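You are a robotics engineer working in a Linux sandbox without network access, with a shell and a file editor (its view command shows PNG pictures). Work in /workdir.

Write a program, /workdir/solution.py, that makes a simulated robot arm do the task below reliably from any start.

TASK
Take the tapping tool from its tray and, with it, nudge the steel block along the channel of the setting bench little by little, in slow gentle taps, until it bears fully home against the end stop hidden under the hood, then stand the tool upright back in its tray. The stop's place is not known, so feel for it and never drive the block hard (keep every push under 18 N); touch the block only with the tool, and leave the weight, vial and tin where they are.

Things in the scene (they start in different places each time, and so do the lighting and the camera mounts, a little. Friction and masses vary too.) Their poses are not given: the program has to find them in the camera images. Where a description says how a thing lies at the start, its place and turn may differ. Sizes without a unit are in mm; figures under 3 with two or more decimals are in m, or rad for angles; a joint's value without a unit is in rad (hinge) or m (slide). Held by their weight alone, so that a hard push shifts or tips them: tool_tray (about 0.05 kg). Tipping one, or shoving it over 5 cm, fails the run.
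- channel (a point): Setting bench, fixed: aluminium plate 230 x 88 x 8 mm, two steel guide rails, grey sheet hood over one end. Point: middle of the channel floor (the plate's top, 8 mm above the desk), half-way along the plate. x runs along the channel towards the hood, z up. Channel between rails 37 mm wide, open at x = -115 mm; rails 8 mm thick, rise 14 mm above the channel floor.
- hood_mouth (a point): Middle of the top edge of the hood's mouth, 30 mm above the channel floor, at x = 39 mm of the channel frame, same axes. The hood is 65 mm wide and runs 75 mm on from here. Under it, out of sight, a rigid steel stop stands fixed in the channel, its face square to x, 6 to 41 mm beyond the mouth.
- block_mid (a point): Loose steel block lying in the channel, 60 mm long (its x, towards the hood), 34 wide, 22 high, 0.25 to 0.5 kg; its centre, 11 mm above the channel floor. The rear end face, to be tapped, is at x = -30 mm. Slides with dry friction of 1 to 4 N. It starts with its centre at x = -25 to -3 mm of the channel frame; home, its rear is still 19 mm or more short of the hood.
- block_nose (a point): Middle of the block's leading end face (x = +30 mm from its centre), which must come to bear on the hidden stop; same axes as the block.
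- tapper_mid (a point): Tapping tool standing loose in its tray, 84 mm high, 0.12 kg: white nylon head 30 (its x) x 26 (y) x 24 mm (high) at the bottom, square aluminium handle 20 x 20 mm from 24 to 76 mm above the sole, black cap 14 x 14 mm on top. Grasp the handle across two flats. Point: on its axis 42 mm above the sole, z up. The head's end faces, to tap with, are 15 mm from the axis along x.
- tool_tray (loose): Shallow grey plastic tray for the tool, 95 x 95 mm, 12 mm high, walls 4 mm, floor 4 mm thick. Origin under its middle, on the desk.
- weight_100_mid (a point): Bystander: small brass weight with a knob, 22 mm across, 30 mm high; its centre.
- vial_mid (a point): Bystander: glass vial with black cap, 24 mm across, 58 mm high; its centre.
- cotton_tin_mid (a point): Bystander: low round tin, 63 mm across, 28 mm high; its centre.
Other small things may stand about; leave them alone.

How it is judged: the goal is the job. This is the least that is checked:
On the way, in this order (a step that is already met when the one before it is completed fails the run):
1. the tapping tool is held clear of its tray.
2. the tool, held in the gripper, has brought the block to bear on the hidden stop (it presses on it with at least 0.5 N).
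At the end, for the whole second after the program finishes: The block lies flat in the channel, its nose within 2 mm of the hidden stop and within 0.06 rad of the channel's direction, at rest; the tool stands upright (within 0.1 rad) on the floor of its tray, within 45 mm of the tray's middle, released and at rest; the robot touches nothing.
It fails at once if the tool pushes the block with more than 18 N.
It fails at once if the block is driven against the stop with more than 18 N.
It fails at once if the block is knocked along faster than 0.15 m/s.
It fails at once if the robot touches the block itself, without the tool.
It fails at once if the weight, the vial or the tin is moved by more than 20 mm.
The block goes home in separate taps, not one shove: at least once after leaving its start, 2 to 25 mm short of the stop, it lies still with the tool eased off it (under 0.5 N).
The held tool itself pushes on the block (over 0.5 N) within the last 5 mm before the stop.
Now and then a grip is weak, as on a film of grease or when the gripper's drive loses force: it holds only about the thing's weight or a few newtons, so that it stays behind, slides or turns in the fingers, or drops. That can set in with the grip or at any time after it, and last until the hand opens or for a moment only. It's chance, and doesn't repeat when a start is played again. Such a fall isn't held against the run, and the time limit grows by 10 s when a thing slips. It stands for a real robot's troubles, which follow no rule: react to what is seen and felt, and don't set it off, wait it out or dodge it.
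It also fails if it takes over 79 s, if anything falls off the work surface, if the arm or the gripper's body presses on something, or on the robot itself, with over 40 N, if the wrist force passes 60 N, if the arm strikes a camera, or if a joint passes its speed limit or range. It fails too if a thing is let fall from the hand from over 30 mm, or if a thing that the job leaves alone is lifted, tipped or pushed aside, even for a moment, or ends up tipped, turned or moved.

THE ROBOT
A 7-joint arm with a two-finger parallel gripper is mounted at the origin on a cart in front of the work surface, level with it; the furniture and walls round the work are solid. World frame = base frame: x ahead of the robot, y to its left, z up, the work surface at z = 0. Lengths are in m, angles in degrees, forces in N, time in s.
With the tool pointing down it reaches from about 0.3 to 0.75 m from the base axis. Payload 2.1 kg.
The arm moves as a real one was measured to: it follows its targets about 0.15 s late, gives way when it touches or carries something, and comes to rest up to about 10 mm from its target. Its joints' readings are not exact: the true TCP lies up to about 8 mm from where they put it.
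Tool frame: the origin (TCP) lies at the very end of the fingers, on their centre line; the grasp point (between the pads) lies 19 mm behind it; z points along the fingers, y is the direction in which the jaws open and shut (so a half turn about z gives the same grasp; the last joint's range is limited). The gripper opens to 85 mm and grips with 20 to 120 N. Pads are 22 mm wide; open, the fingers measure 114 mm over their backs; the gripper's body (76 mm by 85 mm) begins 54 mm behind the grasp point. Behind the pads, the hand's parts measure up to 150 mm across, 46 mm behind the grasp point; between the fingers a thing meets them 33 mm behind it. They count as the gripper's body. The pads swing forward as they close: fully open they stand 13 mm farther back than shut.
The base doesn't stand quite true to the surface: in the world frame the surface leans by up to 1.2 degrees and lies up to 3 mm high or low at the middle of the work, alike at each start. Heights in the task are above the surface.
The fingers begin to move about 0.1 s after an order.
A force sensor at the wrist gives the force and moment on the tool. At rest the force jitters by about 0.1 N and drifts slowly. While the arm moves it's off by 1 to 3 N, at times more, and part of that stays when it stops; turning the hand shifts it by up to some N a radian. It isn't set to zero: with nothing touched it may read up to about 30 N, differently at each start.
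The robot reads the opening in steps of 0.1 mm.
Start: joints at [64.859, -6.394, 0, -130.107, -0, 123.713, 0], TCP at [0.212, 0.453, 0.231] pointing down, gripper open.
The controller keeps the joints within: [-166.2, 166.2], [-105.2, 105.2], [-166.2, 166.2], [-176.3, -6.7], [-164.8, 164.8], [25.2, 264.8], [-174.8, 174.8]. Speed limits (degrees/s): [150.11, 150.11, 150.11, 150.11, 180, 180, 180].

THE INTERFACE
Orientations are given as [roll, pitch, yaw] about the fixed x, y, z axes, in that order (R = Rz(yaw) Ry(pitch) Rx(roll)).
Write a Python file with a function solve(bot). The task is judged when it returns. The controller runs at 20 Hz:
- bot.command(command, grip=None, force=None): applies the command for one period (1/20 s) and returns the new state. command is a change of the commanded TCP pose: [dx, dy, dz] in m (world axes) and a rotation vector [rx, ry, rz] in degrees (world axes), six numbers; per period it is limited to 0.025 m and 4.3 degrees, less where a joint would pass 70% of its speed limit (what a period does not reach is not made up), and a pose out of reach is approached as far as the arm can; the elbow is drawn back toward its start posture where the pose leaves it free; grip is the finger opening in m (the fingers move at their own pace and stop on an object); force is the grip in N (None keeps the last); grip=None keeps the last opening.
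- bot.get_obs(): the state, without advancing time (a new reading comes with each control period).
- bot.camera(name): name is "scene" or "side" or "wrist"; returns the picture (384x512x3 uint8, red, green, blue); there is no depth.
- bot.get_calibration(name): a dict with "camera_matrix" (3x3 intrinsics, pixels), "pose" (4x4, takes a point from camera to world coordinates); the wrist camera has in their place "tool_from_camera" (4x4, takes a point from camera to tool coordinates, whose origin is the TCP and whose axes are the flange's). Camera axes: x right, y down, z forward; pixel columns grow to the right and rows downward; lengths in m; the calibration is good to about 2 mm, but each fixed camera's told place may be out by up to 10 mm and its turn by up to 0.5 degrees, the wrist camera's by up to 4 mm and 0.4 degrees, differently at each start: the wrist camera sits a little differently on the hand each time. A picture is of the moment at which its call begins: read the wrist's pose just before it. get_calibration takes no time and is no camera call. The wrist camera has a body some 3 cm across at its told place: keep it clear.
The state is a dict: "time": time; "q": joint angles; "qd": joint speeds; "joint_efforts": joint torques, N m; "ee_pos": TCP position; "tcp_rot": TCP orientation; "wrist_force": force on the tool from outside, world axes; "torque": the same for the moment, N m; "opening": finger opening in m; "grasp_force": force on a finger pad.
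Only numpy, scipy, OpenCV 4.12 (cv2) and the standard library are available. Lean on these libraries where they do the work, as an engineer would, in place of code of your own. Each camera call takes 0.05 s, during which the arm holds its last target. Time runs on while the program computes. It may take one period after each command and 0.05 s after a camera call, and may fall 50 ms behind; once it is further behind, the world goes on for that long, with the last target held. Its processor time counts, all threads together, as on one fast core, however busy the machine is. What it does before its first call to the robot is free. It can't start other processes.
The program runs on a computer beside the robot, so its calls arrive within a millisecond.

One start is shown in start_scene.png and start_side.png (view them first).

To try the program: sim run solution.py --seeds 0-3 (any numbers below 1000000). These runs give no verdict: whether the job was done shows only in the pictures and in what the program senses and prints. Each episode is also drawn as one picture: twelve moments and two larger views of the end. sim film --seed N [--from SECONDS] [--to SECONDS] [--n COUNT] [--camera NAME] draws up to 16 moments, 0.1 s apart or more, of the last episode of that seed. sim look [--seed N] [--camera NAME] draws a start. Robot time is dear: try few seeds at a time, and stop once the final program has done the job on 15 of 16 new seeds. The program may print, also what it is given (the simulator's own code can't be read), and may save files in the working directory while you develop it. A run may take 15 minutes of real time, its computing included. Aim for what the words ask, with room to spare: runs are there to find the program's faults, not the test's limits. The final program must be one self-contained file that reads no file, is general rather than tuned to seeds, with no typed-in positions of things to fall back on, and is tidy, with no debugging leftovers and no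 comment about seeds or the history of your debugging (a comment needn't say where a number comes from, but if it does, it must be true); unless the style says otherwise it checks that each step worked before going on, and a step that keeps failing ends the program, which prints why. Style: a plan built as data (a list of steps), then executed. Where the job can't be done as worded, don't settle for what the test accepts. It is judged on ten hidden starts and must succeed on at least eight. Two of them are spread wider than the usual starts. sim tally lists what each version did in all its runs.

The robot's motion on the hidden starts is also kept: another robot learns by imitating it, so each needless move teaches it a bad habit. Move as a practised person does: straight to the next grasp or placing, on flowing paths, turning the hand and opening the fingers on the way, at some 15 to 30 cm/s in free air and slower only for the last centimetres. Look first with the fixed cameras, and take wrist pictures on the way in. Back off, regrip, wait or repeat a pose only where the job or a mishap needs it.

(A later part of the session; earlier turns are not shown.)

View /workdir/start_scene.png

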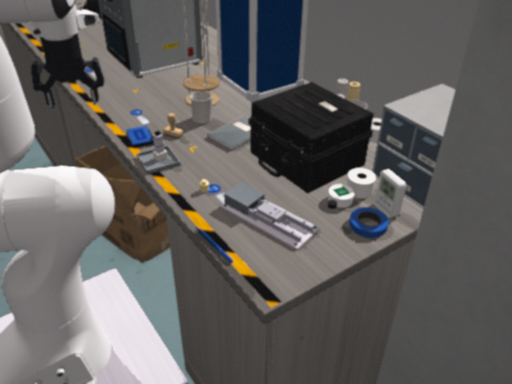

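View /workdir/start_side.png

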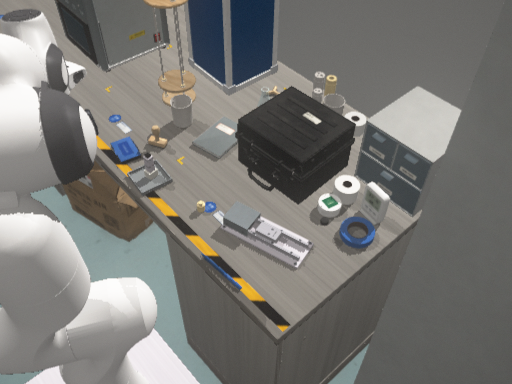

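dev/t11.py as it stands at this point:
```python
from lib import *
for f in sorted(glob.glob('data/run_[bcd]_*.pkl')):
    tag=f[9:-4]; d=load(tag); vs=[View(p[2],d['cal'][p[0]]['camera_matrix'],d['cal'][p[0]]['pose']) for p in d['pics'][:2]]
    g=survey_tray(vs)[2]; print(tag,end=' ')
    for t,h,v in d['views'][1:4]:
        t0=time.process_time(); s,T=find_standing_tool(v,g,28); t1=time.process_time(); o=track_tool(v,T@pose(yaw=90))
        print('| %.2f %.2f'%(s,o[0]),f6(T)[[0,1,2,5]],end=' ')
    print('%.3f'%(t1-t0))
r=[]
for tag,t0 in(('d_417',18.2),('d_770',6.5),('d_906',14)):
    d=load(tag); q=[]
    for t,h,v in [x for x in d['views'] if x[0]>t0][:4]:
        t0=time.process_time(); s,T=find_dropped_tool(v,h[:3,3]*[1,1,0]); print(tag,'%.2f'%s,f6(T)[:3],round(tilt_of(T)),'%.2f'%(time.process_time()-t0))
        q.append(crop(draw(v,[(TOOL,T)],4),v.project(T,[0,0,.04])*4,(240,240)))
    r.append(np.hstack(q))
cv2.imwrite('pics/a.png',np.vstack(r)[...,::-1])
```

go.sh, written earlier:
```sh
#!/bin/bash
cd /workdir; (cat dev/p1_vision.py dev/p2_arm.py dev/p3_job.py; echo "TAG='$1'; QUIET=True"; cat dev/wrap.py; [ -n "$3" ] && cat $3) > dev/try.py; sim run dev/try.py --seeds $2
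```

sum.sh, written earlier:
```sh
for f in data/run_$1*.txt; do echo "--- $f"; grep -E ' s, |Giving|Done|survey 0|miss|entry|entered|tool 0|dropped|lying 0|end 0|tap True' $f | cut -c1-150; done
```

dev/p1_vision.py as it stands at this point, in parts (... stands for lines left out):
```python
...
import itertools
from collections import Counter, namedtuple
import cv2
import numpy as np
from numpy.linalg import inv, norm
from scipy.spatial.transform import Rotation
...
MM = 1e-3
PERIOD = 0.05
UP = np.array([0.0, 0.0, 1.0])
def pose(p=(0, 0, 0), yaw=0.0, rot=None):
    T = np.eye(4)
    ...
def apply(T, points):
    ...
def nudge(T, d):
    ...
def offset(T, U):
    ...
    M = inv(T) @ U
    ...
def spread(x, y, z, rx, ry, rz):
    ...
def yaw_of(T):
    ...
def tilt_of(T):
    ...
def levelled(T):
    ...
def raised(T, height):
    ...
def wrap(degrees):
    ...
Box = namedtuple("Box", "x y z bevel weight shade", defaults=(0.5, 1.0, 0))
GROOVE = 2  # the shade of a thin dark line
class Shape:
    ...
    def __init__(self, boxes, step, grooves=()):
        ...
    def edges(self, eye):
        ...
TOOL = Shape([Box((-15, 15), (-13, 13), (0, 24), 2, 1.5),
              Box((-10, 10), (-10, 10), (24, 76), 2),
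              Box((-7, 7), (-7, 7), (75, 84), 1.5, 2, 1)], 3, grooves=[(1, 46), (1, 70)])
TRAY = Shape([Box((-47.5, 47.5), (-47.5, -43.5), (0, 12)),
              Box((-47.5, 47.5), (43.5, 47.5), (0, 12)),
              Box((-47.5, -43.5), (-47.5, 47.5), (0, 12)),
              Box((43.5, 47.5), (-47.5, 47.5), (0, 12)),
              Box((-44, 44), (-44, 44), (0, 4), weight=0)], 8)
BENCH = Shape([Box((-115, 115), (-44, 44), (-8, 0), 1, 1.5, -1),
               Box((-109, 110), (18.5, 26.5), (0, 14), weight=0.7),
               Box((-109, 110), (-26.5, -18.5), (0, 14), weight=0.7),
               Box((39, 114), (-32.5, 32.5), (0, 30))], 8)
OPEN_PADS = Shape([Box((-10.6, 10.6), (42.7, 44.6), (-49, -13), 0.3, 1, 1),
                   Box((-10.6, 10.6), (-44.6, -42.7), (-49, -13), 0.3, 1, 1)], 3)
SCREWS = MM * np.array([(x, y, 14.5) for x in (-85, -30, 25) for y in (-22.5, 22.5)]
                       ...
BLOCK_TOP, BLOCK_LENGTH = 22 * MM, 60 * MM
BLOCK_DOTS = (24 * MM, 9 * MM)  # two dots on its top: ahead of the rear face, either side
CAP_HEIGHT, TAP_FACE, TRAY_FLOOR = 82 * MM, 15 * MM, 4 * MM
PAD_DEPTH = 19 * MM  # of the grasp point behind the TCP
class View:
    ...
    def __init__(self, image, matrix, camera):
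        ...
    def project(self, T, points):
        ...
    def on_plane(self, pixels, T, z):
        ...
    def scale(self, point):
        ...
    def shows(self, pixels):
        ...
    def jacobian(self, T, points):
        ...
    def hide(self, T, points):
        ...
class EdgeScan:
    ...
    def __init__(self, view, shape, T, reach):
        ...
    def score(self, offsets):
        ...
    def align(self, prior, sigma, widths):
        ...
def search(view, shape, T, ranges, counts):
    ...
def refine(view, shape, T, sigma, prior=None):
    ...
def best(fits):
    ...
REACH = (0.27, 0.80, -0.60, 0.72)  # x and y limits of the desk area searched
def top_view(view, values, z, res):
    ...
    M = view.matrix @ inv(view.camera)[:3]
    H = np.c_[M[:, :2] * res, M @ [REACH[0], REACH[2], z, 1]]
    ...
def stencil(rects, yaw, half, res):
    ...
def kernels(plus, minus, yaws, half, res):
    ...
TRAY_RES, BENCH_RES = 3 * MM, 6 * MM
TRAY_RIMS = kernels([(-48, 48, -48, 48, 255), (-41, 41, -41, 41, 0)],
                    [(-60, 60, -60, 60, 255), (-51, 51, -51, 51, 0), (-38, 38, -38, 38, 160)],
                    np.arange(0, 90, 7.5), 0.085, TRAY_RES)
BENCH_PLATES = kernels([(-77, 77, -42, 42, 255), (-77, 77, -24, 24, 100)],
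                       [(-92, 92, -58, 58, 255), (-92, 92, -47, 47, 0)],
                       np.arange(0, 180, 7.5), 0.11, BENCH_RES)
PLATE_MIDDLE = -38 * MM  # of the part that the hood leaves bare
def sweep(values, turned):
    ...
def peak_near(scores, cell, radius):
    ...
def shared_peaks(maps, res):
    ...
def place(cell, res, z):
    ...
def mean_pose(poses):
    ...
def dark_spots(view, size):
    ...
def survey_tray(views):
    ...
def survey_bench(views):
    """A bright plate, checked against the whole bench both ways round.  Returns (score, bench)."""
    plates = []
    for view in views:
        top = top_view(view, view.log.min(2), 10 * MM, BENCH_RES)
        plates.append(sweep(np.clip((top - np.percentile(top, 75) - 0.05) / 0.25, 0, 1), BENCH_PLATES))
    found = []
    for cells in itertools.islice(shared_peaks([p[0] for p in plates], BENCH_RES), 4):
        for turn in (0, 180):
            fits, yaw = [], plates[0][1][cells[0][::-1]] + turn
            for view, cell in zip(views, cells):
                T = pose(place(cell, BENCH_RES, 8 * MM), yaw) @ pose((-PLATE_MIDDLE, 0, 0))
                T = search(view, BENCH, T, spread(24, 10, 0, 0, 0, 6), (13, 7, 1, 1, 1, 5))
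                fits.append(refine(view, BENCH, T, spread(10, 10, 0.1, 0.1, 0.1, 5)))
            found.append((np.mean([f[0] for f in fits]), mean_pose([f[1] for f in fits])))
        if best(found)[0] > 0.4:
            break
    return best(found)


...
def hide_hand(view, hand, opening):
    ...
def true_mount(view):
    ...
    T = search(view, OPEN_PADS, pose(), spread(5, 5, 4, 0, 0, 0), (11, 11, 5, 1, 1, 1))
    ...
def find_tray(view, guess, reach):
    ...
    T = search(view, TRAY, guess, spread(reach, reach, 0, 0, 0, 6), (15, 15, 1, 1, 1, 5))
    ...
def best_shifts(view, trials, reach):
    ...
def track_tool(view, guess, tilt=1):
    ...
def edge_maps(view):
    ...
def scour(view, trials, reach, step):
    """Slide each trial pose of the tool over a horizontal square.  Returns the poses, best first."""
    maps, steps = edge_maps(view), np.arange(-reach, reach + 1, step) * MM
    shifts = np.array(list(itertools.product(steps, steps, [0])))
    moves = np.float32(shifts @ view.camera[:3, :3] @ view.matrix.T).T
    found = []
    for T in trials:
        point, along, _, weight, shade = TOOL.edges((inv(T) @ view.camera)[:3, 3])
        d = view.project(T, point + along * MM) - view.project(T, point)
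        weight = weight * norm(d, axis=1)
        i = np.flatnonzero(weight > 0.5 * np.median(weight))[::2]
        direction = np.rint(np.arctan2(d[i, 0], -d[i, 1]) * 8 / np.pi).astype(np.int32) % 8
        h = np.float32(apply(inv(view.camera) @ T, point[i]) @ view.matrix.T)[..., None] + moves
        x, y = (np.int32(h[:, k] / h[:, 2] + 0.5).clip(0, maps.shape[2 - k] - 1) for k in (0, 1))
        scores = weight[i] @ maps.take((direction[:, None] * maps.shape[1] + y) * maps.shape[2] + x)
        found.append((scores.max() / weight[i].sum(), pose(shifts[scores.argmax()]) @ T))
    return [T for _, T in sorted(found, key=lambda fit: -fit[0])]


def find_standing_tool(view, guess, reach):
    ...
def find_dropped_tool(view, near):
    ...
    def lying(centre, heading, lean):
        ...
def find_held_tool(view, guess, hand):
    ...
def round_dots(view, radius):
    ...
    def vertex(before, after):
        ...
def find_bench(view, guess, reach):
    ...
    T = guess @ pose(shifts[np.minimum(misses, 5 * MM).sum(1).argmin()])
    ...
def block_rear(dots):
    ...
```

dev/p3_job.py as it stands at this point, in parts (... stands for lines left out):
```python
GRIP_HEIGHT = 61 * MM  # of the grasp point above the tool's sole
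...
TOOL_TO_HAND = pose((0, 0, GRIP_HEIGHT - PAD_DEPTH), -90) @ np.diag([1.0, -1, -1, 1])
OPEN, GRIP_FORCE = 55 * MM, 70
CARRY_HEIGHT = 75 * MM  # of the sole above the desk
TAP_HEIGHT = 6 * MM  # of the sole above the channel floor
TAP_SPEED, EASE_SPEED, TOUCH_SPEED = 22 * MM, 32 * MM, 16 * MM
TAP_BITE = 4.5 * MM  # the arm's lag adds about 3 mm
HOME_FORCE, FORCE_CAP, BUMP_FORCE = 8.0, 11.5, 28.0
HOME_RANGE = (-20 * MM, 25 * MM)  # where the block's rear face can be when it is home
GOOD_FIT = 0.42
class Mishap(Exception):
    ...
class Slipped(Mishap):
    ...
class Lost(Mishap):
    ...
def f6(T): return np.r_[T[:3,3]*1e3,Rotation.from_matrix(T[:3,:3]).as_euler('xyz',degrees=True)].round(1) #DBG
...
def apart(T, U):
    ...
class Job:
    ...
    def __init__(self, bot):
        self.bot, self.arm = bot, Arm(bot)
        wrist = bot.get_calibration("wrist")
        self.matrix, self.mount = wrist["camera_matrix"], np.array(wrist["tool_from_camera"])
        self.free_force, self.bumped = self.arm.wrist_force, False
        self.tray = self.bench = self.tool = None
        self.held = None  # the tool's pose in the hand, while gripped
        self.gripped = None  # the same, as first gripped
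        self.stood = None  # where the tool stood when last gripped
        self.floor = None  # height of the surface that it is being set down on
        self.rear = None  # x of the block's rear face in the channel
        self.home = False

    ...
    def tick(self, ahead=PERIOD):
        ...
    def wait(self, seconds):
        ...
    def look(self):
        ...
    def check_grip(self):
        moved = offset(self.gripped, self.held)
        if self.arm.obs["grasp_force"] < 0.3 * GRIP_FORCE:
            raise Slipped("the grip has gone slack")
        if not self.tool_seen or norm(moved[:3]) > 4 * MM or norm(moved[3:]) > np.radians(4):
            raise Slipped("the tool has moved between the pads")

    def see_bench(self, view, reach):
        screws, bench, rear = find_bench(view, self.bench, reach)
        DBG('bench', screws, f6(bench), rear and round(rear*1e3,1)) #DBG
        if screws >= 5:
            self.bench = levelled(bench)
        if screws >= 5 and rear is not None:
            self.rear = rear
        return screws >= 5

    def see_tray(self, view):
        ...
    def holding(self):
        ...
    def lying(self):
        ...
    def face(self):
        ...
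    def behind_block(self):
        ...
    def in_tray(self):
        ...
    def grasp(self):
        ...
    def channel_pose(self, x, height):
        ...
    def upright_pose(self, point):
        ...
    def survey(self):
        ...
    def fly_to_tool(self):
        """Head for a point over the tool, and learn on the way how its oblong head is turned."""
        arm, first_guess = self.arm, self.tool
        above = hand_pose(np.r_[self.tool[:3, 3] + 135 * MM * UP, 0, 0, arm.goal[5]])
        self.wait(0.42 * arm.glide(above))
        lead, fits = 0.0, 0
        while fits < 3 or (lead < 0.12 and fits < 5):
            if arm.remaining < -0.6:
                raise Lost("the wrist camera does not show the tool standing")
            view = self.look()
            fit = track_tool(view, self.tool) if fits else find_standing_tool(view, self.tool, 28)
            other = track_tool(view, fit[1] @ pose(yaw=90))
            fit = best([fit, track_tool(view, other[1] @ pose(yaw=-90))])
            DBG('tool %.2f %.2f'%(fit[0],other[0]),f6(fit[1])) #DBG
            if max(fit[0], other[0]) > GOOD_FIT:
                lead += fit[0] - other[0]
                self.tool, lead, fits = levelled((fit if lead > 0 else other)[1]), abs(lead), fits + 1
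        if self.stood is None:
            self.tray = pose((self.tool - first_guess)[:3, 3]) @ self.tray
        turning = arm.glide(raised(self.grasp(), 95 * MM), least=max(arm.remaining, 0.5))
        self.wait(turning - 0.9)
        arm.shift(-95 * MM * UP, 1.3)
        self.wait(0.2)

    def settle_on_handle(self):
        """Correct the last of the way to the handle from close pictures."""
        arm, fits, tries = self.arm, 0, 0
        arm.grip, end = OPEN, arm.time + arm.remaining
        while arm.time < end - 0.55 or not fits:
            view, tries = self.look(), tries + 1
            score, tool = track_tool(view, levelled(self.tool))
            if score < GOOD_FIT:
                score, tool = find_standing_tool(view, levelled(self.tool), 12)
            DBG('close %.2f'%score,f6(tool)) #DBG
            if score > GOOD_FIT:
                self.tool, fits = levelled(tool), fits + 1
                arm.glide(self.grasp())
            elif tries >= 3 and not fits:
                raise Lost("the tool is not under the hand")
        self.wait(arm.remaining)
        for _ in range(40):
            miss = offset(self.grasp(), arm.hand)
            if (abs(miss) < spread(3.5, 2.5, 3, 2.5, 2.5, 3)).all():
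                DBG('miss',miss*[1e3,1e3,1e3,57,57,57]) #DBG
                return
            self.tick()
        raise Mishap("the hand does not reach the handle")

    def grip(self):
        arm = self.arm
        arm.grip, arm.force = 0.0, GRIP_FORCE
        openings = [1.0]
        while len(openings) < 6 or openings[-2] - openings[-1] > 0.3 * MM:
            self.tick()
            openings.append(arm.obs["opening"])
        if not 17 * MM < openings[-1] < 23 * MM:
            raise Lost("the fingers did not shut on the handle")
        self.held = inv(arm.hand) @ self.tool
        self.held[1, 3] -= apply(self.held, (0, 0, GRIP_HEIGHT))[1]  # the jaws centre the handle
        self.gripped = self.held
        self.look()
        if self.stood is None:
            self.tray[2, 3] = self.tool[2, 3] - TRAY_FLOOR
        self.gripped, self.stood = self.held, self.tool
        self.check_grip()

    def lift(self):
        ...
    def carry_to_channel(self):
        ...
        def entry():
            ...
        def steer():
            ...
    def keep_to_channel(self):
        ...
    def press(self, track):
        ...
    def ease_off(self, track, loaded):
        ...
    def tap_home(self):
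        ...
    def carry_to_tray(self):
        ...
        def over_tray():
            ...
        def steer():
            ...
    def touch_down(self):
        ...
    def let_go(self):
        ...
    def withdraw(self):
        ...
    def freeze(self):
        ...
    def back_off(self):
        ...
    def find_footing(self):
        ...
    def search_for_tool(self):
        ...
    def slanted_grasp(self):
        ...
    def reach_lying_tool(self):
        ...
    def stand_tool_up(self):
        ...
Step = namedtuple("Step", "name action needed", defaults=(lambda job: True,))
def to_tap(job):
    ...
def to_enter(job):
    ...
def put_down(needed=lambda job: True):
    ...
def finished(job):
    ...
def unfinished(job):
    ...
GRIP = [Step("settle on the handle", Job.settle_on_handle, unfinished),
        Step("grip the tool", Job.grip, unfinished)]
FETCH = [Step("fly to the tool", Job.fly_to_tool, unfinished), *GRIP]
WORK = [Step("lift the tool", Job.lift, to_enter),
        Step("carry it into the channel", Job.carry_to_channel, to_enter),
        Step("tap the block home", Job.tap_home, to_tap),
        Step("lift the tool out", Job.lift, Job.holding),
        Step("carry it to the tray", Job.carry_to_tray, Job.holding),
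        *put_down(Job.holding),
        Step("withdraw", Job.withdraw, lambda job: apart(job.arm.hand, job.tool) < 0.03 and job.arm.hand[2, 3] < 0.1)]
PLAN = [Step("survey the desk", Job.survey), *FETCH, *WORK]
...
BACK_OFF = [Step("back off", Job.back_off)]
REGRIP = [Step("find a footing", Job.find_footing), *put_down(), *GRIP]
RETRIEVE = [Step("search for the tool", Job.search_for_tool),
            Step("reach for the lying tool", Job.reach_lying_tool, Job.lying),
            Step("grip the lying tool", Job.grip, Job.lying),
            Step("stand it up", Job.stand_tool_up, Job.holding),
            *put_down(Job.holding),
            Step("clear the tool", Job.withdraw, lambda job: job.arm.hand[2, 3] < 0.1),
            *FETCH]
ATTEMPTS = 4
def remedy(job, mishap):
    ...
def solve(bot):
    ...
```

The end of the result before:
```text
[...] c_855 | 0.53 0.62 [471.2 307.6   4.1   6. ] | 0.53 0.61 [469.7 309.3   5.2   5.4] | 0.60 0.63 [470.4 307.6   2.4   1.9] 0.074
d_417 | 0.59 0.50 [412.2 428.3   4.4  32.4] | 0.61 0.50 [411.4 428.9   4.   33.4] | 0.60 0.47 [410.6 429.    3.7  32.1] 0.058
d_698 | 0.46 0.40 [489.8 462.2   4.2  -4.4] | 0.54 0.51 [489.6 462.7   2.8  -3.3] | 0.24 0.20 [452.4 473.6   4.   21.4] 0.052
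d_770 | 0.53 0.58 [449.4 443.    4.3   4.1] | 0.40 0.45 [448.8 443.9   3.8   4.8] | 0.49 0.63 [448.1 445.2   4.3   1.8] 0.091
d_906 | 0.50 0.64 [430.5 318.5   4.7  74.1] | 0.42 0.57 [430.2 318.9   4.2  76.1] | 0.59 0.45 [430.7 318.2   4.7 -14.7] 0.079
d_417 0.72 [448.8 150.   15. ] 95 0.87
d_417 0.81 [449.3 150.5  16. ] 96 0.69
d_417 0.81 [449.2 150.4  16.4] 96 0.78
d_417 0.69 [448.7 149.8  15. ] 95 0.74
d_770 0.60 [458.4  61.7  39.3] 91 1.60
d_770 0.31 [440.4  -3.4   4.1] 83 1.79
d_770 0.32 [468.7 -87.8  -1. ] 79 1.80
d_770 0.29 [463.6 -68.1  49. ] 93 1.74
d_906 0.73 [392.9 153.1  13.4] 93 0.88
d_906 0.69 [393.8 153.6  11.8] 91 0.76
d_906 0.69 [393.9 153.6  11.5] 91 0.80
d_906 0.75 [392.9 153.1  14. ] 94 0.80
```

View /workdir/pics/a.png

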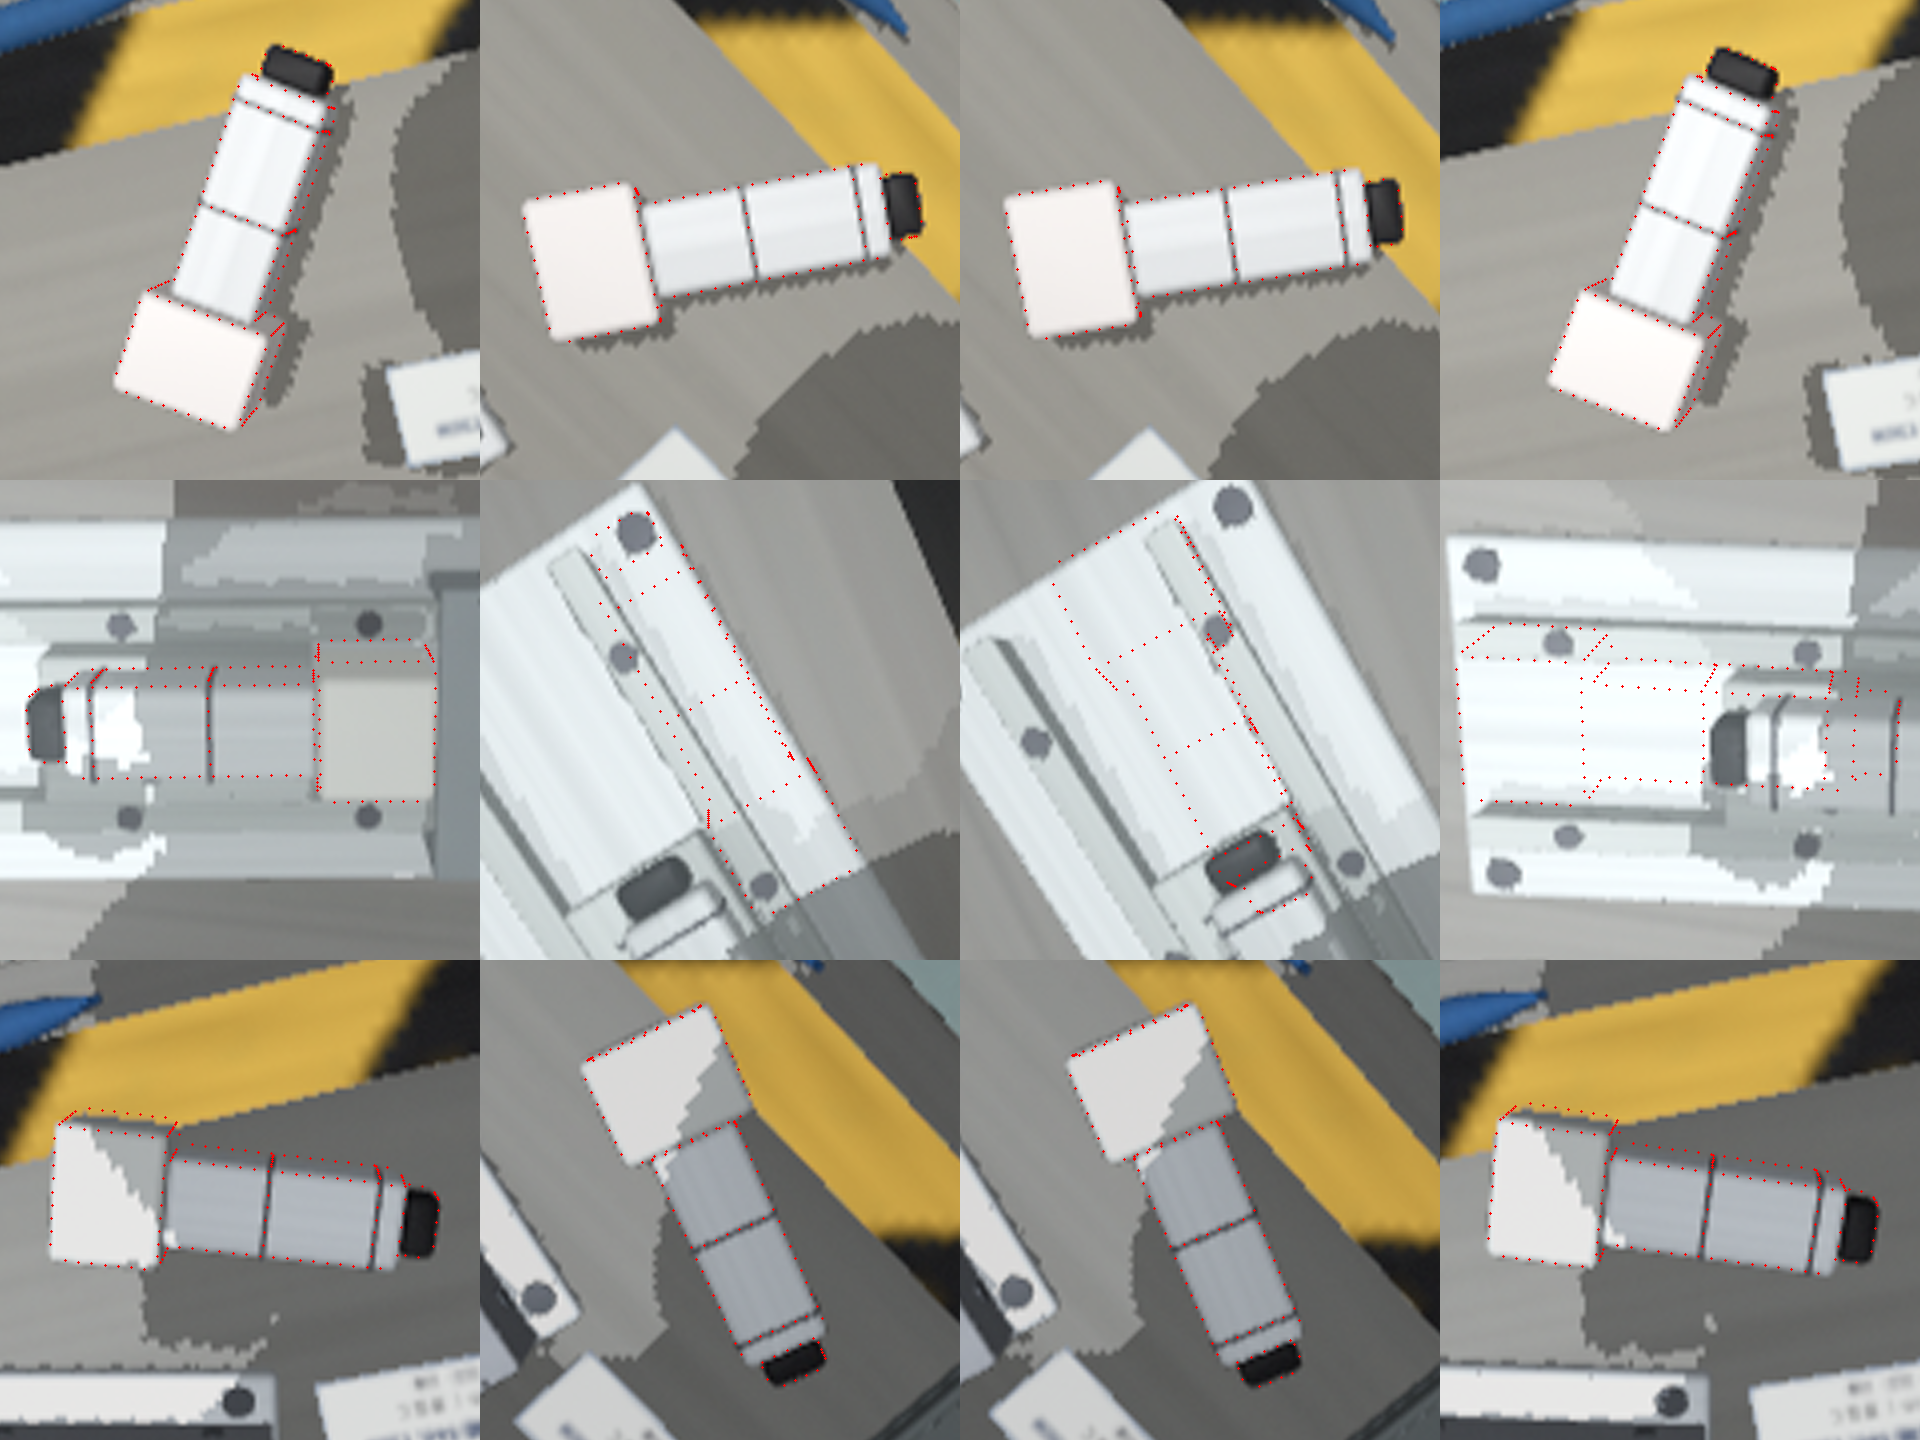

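```bash
cd /workdir; python3 - <<'E'
s=open('dev/p1_vision.py').read()
s=s.replace('''    found = []
    for T in trials:
        point, along, _, weight, shade = TOOL''','''    darkness = cv2.blur(np.clip(2 * (np.log(130) - view.grey), 0, 1) * (view.hidden == 0), (7, 7))

    def pixels(T, points):
        h = np.float32(apply(inv(view.camera) @ T, points) @ view.matrix.T)[..., None] + moves
        return [np.int32(h[:, k] / h[:, 2] + 0.5).clip(0, maps.shape[2 - k] - 1) for k in (0, 1)]

    found = []
    for T in trials:
        point, along, _, weight, _ = TOOL''')
a=s.index("        h = np.float32(apply(inv(view.camera) @ T, point[i])"); b=s.index("    return [T for _, T in sorted(found")
s=s[:a]+'''        x, y = pixels(T, point[i])
        scores = weight[i] @ maps.take((direction[:, None] * maps.shape[1] + y) * maps.shape[2] + x)
        x, y = pixels(T, [(0, 0, CAP_HEIGHT)])
        scores = scores / weight[i].sum() + 0.12 * darkness[y[0], x[0]]
        found.append((scores.max(), pose(shifts[scores.argmax()]) @ T))
'''+s[b:]
open('dev/p1_vision.py','w').write(s)
s=open('dev/p3_job.py').read()
a=s.index("        lead, fits = 0.0, 0\n"); b=s.index("        if self.stood is None:\n            self.tray = pose((")
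s=s[:a]+'''        self.lead, fits = 0.0, 0
        while fits < 3 or (self.lead < 0.12 and fits < 5):
            if arm.remaining < -0.6:
                raise Lost("the wrist camera does not show the tool standing")
            fits += self.see_standing_tool(self.look(), 0 if fits else 30)
'''+s[b:]
a=s.index("            view, tries = self.look()"); b=s.index("            elif tries >= 3")
s=s[:a]+'''            seen = self.see_standing_tool(self.look(), 15 if tries and not fits else 0)
            fits, tries = fits + seen, tries + 1
            if seen:
                arm.glide(self.grasp())
'''+s[b:]
s=s.replace('''    def see_bench(''','''    def see_standing_tool(self, view, reach):
        """Update the tool's pose, adding to the evidence on which way its oblong head lies."""
        guess = levelled(self.tool)
        fit = find_standing_tool(view, guess, reach) if reach else track_tool(view, guess)
        other = track_tool(view, fit[1] @ pose(yaw=90))
        if other[0] > fit[0]:
            fit = best([fit, track_tool(view, other[1] @ pose(yaw=-90))])
        DBG('tool %.2f %.2f'%(fit[0],other[0]),f6(fit[1])) #DBG
        if max(fit[0], other[0]) < GOOD_FIT:
            return False
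        if abs(fit[1][:3, 0] @ guess[:3, 0]) < 0.7:
            fit, other = other, fit
        lead = self.lead + fit[0] - other[0]
        self.tool, self.lead = levelled((fit if lead > 0 else other)[1]), abs(lead)
        return True

    def see_bench(''')
s=s.replace('''        self.held = None  # the tool's pose''','''        self.lead = 0.0  # by how much the tool's believed turn fits better than a quarter turn from it
        self.tool_seen = False  # between the pads, in the last picture
        self.held = None  # the tool's pose''')
open('dev/p3_job.py','w').write(s)
E
OMP_NUM_THREADS=1 python3 dev/t11.py | tail -26; dev/go.sh e 10,12,13 dev/inj_drop.py | grep -v drawn; bash dev/sum.sh e
```

```text
b_113 | 0.61 0.48 [502.2 402.7   4.5  15.2] | 0.62 0.46 [500.5 403.    5.5  14.5] | 0.70 0.44 [500.6 403.8   3.9  16.8] 0.088
b_280 | 0.53 0.65 [503.2 432.6   4.    7.9] | 0.54 0.61 [501.8 433.2   4.6   8.7] | 0.53 0.61 [501.5 433.7   4.    9.7] 0.079
b_436 | 0.67 0.47 [465.2 403.2   4.5   5.4] | 0.57 0.48 [463.7 403.8   5.4   7.7] | 0.57 0.48 [463.  404.1   5.4   6.4] 0.080
b_514 | 0.63 0.45 [497.1 394.5   5.7   1.3] | 0.61 0.43 [496.3 394.8   5.7   2.4] | 0.57 0.44 [495.8 394.9   5.7   1.6] 0.081
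c_035 | 0.57 0.47 [445.9 291.5   5.8   6.8] | 0.57 0.49 [446.7 291.6   3.6   7.3] | 0.61 0.48 [446.3 291.3   3.9   6. ] 0.096
c_113 | 0.62 0.51 [502.2 402.7   4.6  15.2] | 0.64 0.47 [500.5 403.1   5.1  14.8] | 0.71 0.46 [500.1 403.5   4.4  15.6] 0.071
c_130 | 0.60 0.48 [467.5 438.7   4.    4.9] | 0.50 0.45 [466.2 438.7   4.8   5.8] | 0.15 0.18 [439.5 429.5   5.3   2.5] 0.088
c_709 | 0.70 0.50 [483.7 427.8   3.8  10.2] | 0.77 0.65 [482.6 428.7   4.1  11.5] | 0.22 0.21 [467.8 401.4   3.5   5.1] 0.072
c_813 | 0.56 0.51 [498.2 389.2   4.8   7.8] | 0.66 0.52 [497.9 389.9   4.    9.7] | 0.62 0.51 [497.6 390.1   2.6  10.1] 0.085
c_855 | 0.54 0.48 [469.2 308.7   5.3  91.4] | 0.53 0.61 [469.7 309.3   5.2   5.4] | 0.60 0.63 [470.4 307.6   2.4   1.9] 0.085
d_417 | 0.59 0.50 [412.2 428.3   4.4  32.4] | 0.61 0.50 [411.4 428.9   4.   33.4] | 0.60 0.47 [410.6 429.    3.7  32.1] 0.090
d_698 | 0.46 0.40 [489.8 462.2   4.2  -4.4] | 0.54 0.51 [489.6 462.7   2.8  -3.3] | 0.24 0.20 [452.4 473.6   4.   21.4] 0.067
d_770 | 0.53 0.58 [449.4 443.    4.3   4.1] | 0.40 0.45 [448.8 443.9   3.8   4.8] | 0.49 0.63 [448.1 445.2   4.3   1.8] 0.093
d_906 | 0.50 0.64 [430.5 318.5   4.7  74.1] | 0.42 0.57 [430.2 318.9   4.2  76.1] | 0.59 0.45 [430.7 318.2   4.7 -14.7] 0.093
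d_417 0.72 [448.8 150.   15. ] 95 0.83
d_417 0.81 [449.3 150.5  16. ] 96 0.83
d_417 0.82 [449.1 150.3  16. ] 96 0.80
d_417 0.69 [448.7 149.8  15. ] 95 0.80
d_770 0.35 [378.6 -95.7  43.3] 110 1.85
d_770 0.35 [381.2  49.4  34.5] 93 1.85
d_770 0.33 [378.  -74.2  19.9] 93 1.80
d_770 0.32 [376.  140.2  33.4] 109 1.92
d_906 0.74 [392.9 153.1  13.3] 93 0.77
d_906 0.69 [393.8 153.6  11.8] 91 0.78
d_906 0.69 [393.9 153.6  11.5] 91 0.74
d_906 0.75 [392.9 153.1  14. ] 94 0.91
seed 10: ran (39.77 s, 0.47 s of it while the program computed)
  peaks (forces smoothed over 0.04 s; joint_speed as a share of its limit): {'wrist_N': 8.86, 'joint_speed': 0.49}
  printed:
    /workdir/data/run_e_417 [38.47] Done in 38.5 s: the block is home, its nose 24 mm under the hood, and the tool stands in its tray.
seed 12: ran (26.21 s, 0.41 s of it while the program computed)
  peaks (forces smoothed over 0.04 s; joint_speed as a share of its limit): {'wrist_N': 9.08, 'joint_speed': 0.7}
  printed:
    /workdir/data/run_e_906 [24.91] Done in 24.9 s: the block is home, its nose 18 mm under the hood, and the tool stands in its tray.
seed 13: ran (46.82 s, 3.12 s of it while the program computed)
  peaks (forces smoothed over 0.04 s; joint_speed as a share of its limit): {'wrist_N': 5.14, 'joint_speed': 0.71}
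  printed:
    /workdir/data/run_e_770 [45.52] Giving up: the step 'settle on the handle' keeps failing.
3 run
--- data/run_e_417.txt
[0.24] survey 0.24 0.56 [415.5 438.    0.    0.    0.   15. ] [408. 444.   4.   0.   0.   0.] [496.9  61.9   8.    0.   -0.   75.4]
[0.99] tool 0.59 0.50 [412.1 428.3   4.6   0.6  -0.2  32.4]
[1.14] tool 0.60 0.50 [411.5 428.8   4.    0.3  -0.3  32.7]
[1.29] tool 0.61 0.47 [410.6 429.1   3.6   0.2  -0.4  32.2]
[1.99] tool 0.63 0.44 [408.6 429.4   3.2   0.   -0.5  33.4]
[2.14] tool 0.64 0.46 [408.4 429.5   3.1  -0.1  -0.6  32.5]
[2.29] tool 0.64 0.46 [408.3 429.4   4.5  -0.2  -0.7  32.3]
[2.44] tool 0.68 0.47 [408.  429.5   6.    0.1  -0.9  32.4]
[2.94] miss [ 0.4  0.2 -1.5  0.1  0.1 -1.5]
[3.69] 3.7 s, lift the tool: the grip has gone slack
[4.24] tool 0.73 0.46 [406.7 430.1   7.6   0.2  -1.   32.5]
[4.64] miss [-1.  -0.1  1.1  0.1  0.1 -0. ]
[6.89] 6.9 s, carry it into the channel: the grip has gone slack
[7.04] 7.0 s, find a footing: the tool has left the fingers
[8.32] dropped 0.66 [436.3 349.7  10.9  59.6  -0.2 -45.7] 60
[9.47] lying 0.71 [436.2 349.4  12.2  59.1  -0.4 -45.2] 59
[10.12] lying 0.70 [435.4 349.7  13.1  58.9  -0.2 -45.4] 59
[18.22] end 0.70 [ 417.8  422.9    3.9    0.6   -0.4 -135.3] [418.1 423.1   3.1   0.    0.   15. ]
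[18.87] tool 0.59 0.45 [ 418.3  422.7    3.6    0.4   -0.2 -134.9]
[19.02] tool 0.60 0.41 [ 419.8  422.1    3.5    0.7   -0.2 -134.4]
[19.17] tool 0.61 0.53 [ 420.5  422.6    3.9    0.     0.1 -136. ]
[19.52] tool 0.66 0.49 [ 422.5  424.     3.2   -0.3    0.5 -136.4]
[19.67] tool 0.74 0.55 [ 423.1  424.4    5.    -0.2    0.7 -136.5]
[19.82] tool 0.75 0.52 [ 422.6  425.4    5.9   -0.2    0.7 -136.4]
[19.97] tool 0.75 0.43 [ 422.3  425.9    6.3   -0.2    0.8 -136.5]
[20.52] miss [ 0.5  1.7 -3.  -0.2 -0.1 -0.2]
[24.42] entry [-57.7   2.6  49.4] -0.3
[25.02] entered [-54.1  -0.5  11. ]
[33.72] tap True 3.1 3.0 [-2.8 -0.3  6.2]
[38.47] end 0.64 [ 419.6  423.     7.2    0.3    0.7 -104.7] [418.1 424.8   3.1   0.    0.   14.3]
[38.47] Done in 38.5 s: the block is home, its nose 24 mm under the hood, and the tool stands in its tray.
--- data/run_e_770.txt
[0.33] survey 0.33 0.51 [438.  439.5   0.    0.    0.   15. ] [438.  442.5   4.    0.    0.    0. ] [458.7  27.3   8.    0.    0.   96.2]
[1.12] tool 0.54 0.58 [448.8 443.1   5.4   0.5  -0.7   3.5]
[1.27] tool 0.45 0.38 [446.4 443.8   6.4  -0.2  -0.6  95.6]
[1.43] tool 0.63 0.50 [445.8 443.9   6.7  -0.1  -0.4  93.5]
[2.23] tool 0.68 0.47 [444.7 444.7   5.1   0.1  -0.3  92.8]
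[2.38] tool 0.65 0.45 [444.7 444.9   5.1   0.1  -0.5  92.9]
[2.52] tool 0.64 0.45 [444.6 444.8   6.1   0.1  -0.6  92.8]
[2.67] tool 0.66 0.44 [444.4 444.9   7.3  -0.2  -0.7  93. ]
[3.17] miss [ 1.9  1.3 -1.4 -0.6  0.2  0.9]
[6.42] 6.4 s, carry it into the channel: the tool has left the fingers
[8.22] dropped 0.32 [378.8  32.8  12.   21.7  79.4 113.2] 80
[10.72] dropped 0.34 [457.9 -12.   37.3   2.2   0.1   6.9] 2
[10.72] 10.7 s, search for the tool: the tool is nowhere to be seen
[12.38] dropped 0.59 [457.6  61.2  39.3 101.   89.4  17.4] 90
[15.82] lying 0.68 [456.   61.5  36.9 158.   89.2  74.3] 91
[16.52] lying 0.63 [ 456.2   61.7   37.3 -167.8   89.5  108.7] 90
[24.73] end 0.55 [441.5 441.9   8.9   1.5  -0.9  34.5] [441.2 446.7   3.9   0.    0.   15.5]
[25.38] tool 0.62 0.45 [442.3 441.4   7.6   1.2  -0.1  33.6]
[25.52] tool 0.67 0.45 [442.4 441.1   7.    1.2  -0.   33.9]
[25.68] tool 0.66 0.47 [442.6 441.    6.8   1.2   0.   33.4]
[27.18] tool 0.67 0.45 [446.  440.5   8.    0.9  -1.2  34. ]
[27.32] tool 0.65 0.45 [446.2 440.    7.8   0.9  -1.2  34.1]
[27.48] tool 0.65 0.43 [446.2 439.6   8.2   0.8  -1.4  34.2]
[27.62] tool 0.66 0.45 [445.8 439.5   8.8   0.6  -1.5  33.5]
[30.12] 30.1 s, settle on the handle: the hand does not reach the handle
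[31.38] dropped 0.62 [446.6 439.6   8.3   0.5  -1.4  33.2] 1
[31.68] tool 0.70 0.47 [446.5 439.1   8.2   0.6  -1.4  32.7]
[31.82] tool 0.67 0.46 [446.4 439.5   8.6   0.5  -1.4  33. ]
[31.98] tool 0.67 0.43 [446.3 439.6   8.8   0.5  -1.4  32.7]
[32.33] tool 0.70 0.44 [446.2 439.5   8.7   0.6  -1.4  32.7]
[32.48] tool 0.68 0.47 [446.1 439.5   8.8   0.5  -1.3  33. ]
[32.62] tool 0.72 0.49 [446.  439.5   8.6   0.6  -1.4  33.4]
[32.77] tool 0.67 0.46 [445.7 439.4   8.8   0.6  -1.4  33.4]
[35.27] 35.3 s, settle on the handle: the hand does not reach the handle
[36.50] dropped 0.64 [446.5 439.4   7.8   0.6  -1.3  32.9] 1
[36.80] tool 0.70 0.45 [446.5 439.2   8.2   0.6  -1.4  32.7]
[36.95] tool 0.68 0.45 [446.5 439.1   8.    0.6  -1.4  32.9]
[37.10] tool 0.68 0.42 [446.1 439.5   8.3   0.7  -1.4  32.5]
[37.45] tool 0.69 0.43 [446.2 439.4   8.1   0.7  -1.4  33. ]
[37.60] tool 0.69 0.44 [446.2 439.3   8.3   0.6  -1.4  33.2]
[37.75] tool 0.70 0.48 [446.  439.3   8.3   0.6  -1.4  33.2]
[37.90] tool 0.68 0.42 [445.5 439.4   8.8   0.6  -1.4  33.5]
[40.40] 40.4 s, settle on the handle: the hand does not reach the handle
[41.62] dropped 0.64 [446.4 439.3   7.5   0.5  -1.3  32.5] 1
[41.92] tool 0.69 0.48 [446.6 439.2   7.9   0.7  -1.5  33. ]
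[42.07] tool 0.69 0.48 [446.3 439.3   8.    0.7  -1.4  32.9]
[42.22] tool 0.70 0.47 [446.2 439.3   8.    0.7  -1.3  32.6]
[42.57] tool 0.71 0.49 [446.2 439.5   8.3   0.7  -1.4  32.9]
[42.72] tool 0.69 0.46 [446.  439.4   8.5   0.5  -1.3  33.3]
[42.87] tool 0.71 0.53 [445.9 439.5   8.5   0.5  -1.4  33.4]
[43.02] tool 0.69 0.43 [445.4 439.6   8.8   0.7  -1.4  33.4]
[45.52] 45.5 s, settle on the handle: the hand does not reach the handle
[45.52] Giving up: the step 'settle on the handle' keeps failing.
--- data/run_e_906.txt
[0.26] survey 0.24 0.55 [415.5 301.5   0.    0.    0.    0. ] [418.5 312.    4.    0.    0.    0. ] [455.8  66.7   8.    0.    0.   77. ]
[1.11] tool 0.54 0.63 [430.6 318.8   4.2   2.1  -2.5  74.7]
[1.26] tool 0.58 0.42 [431.  317.6   5.2  -1.2  -0.3 165. ]
[1.41] tool 0.60 0.45 [430.5 318.    5.1  -1.   -0.2 164.6]
[1.76] tool 0.56 0.48 [431.2 318.6   2.8  -0.2   0.5 162.7]
[1.91] tool 0.63 0.40 [430.7 319.    3.   -0.6   0.6 162.5]
[2.06] tool 0.70 0.49 [430.1 319.1   2.4  -0.4   0.4 163.1]
[2.21] tool 0.74 0.47 [429.8 319.3   3.2  -0.5   0.5 163.1]
[2.71] miss [-0.4  1.1 -0.6 -0.  -0.3  0.1]
[5.86] entry [-45.5   2.6  47.6] -0.25
[6.46] entered [-43.6   0.6  10.7]
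[12.26] tap True -2.4 -3.0 [-7.  -1.5  5.2]
[13.91] 13.9 s, carry it to the tray: the tool has left the fingers
[15.21] dropped 0.74 [389.8 146.3  14.7  94.4  -4.  157.1] 94
[17.26] lying 0.76 [390.9 145.6  14.5  94.2   0.2 157.8] 94
[17.91] lying 0.73 [390.8 146.2  14.5  93.7   1.  158. ] 94
[24.91] end 0.61 [418.2 291.7   5.5  -0.1  -0.9 139.5] [428.3 310.3   1.6   0.    0.   -2.1]
[24.91] Done in 24.9 s: the block is home, its nose 18 mm under the hood, and the tool stands in its tray.
```

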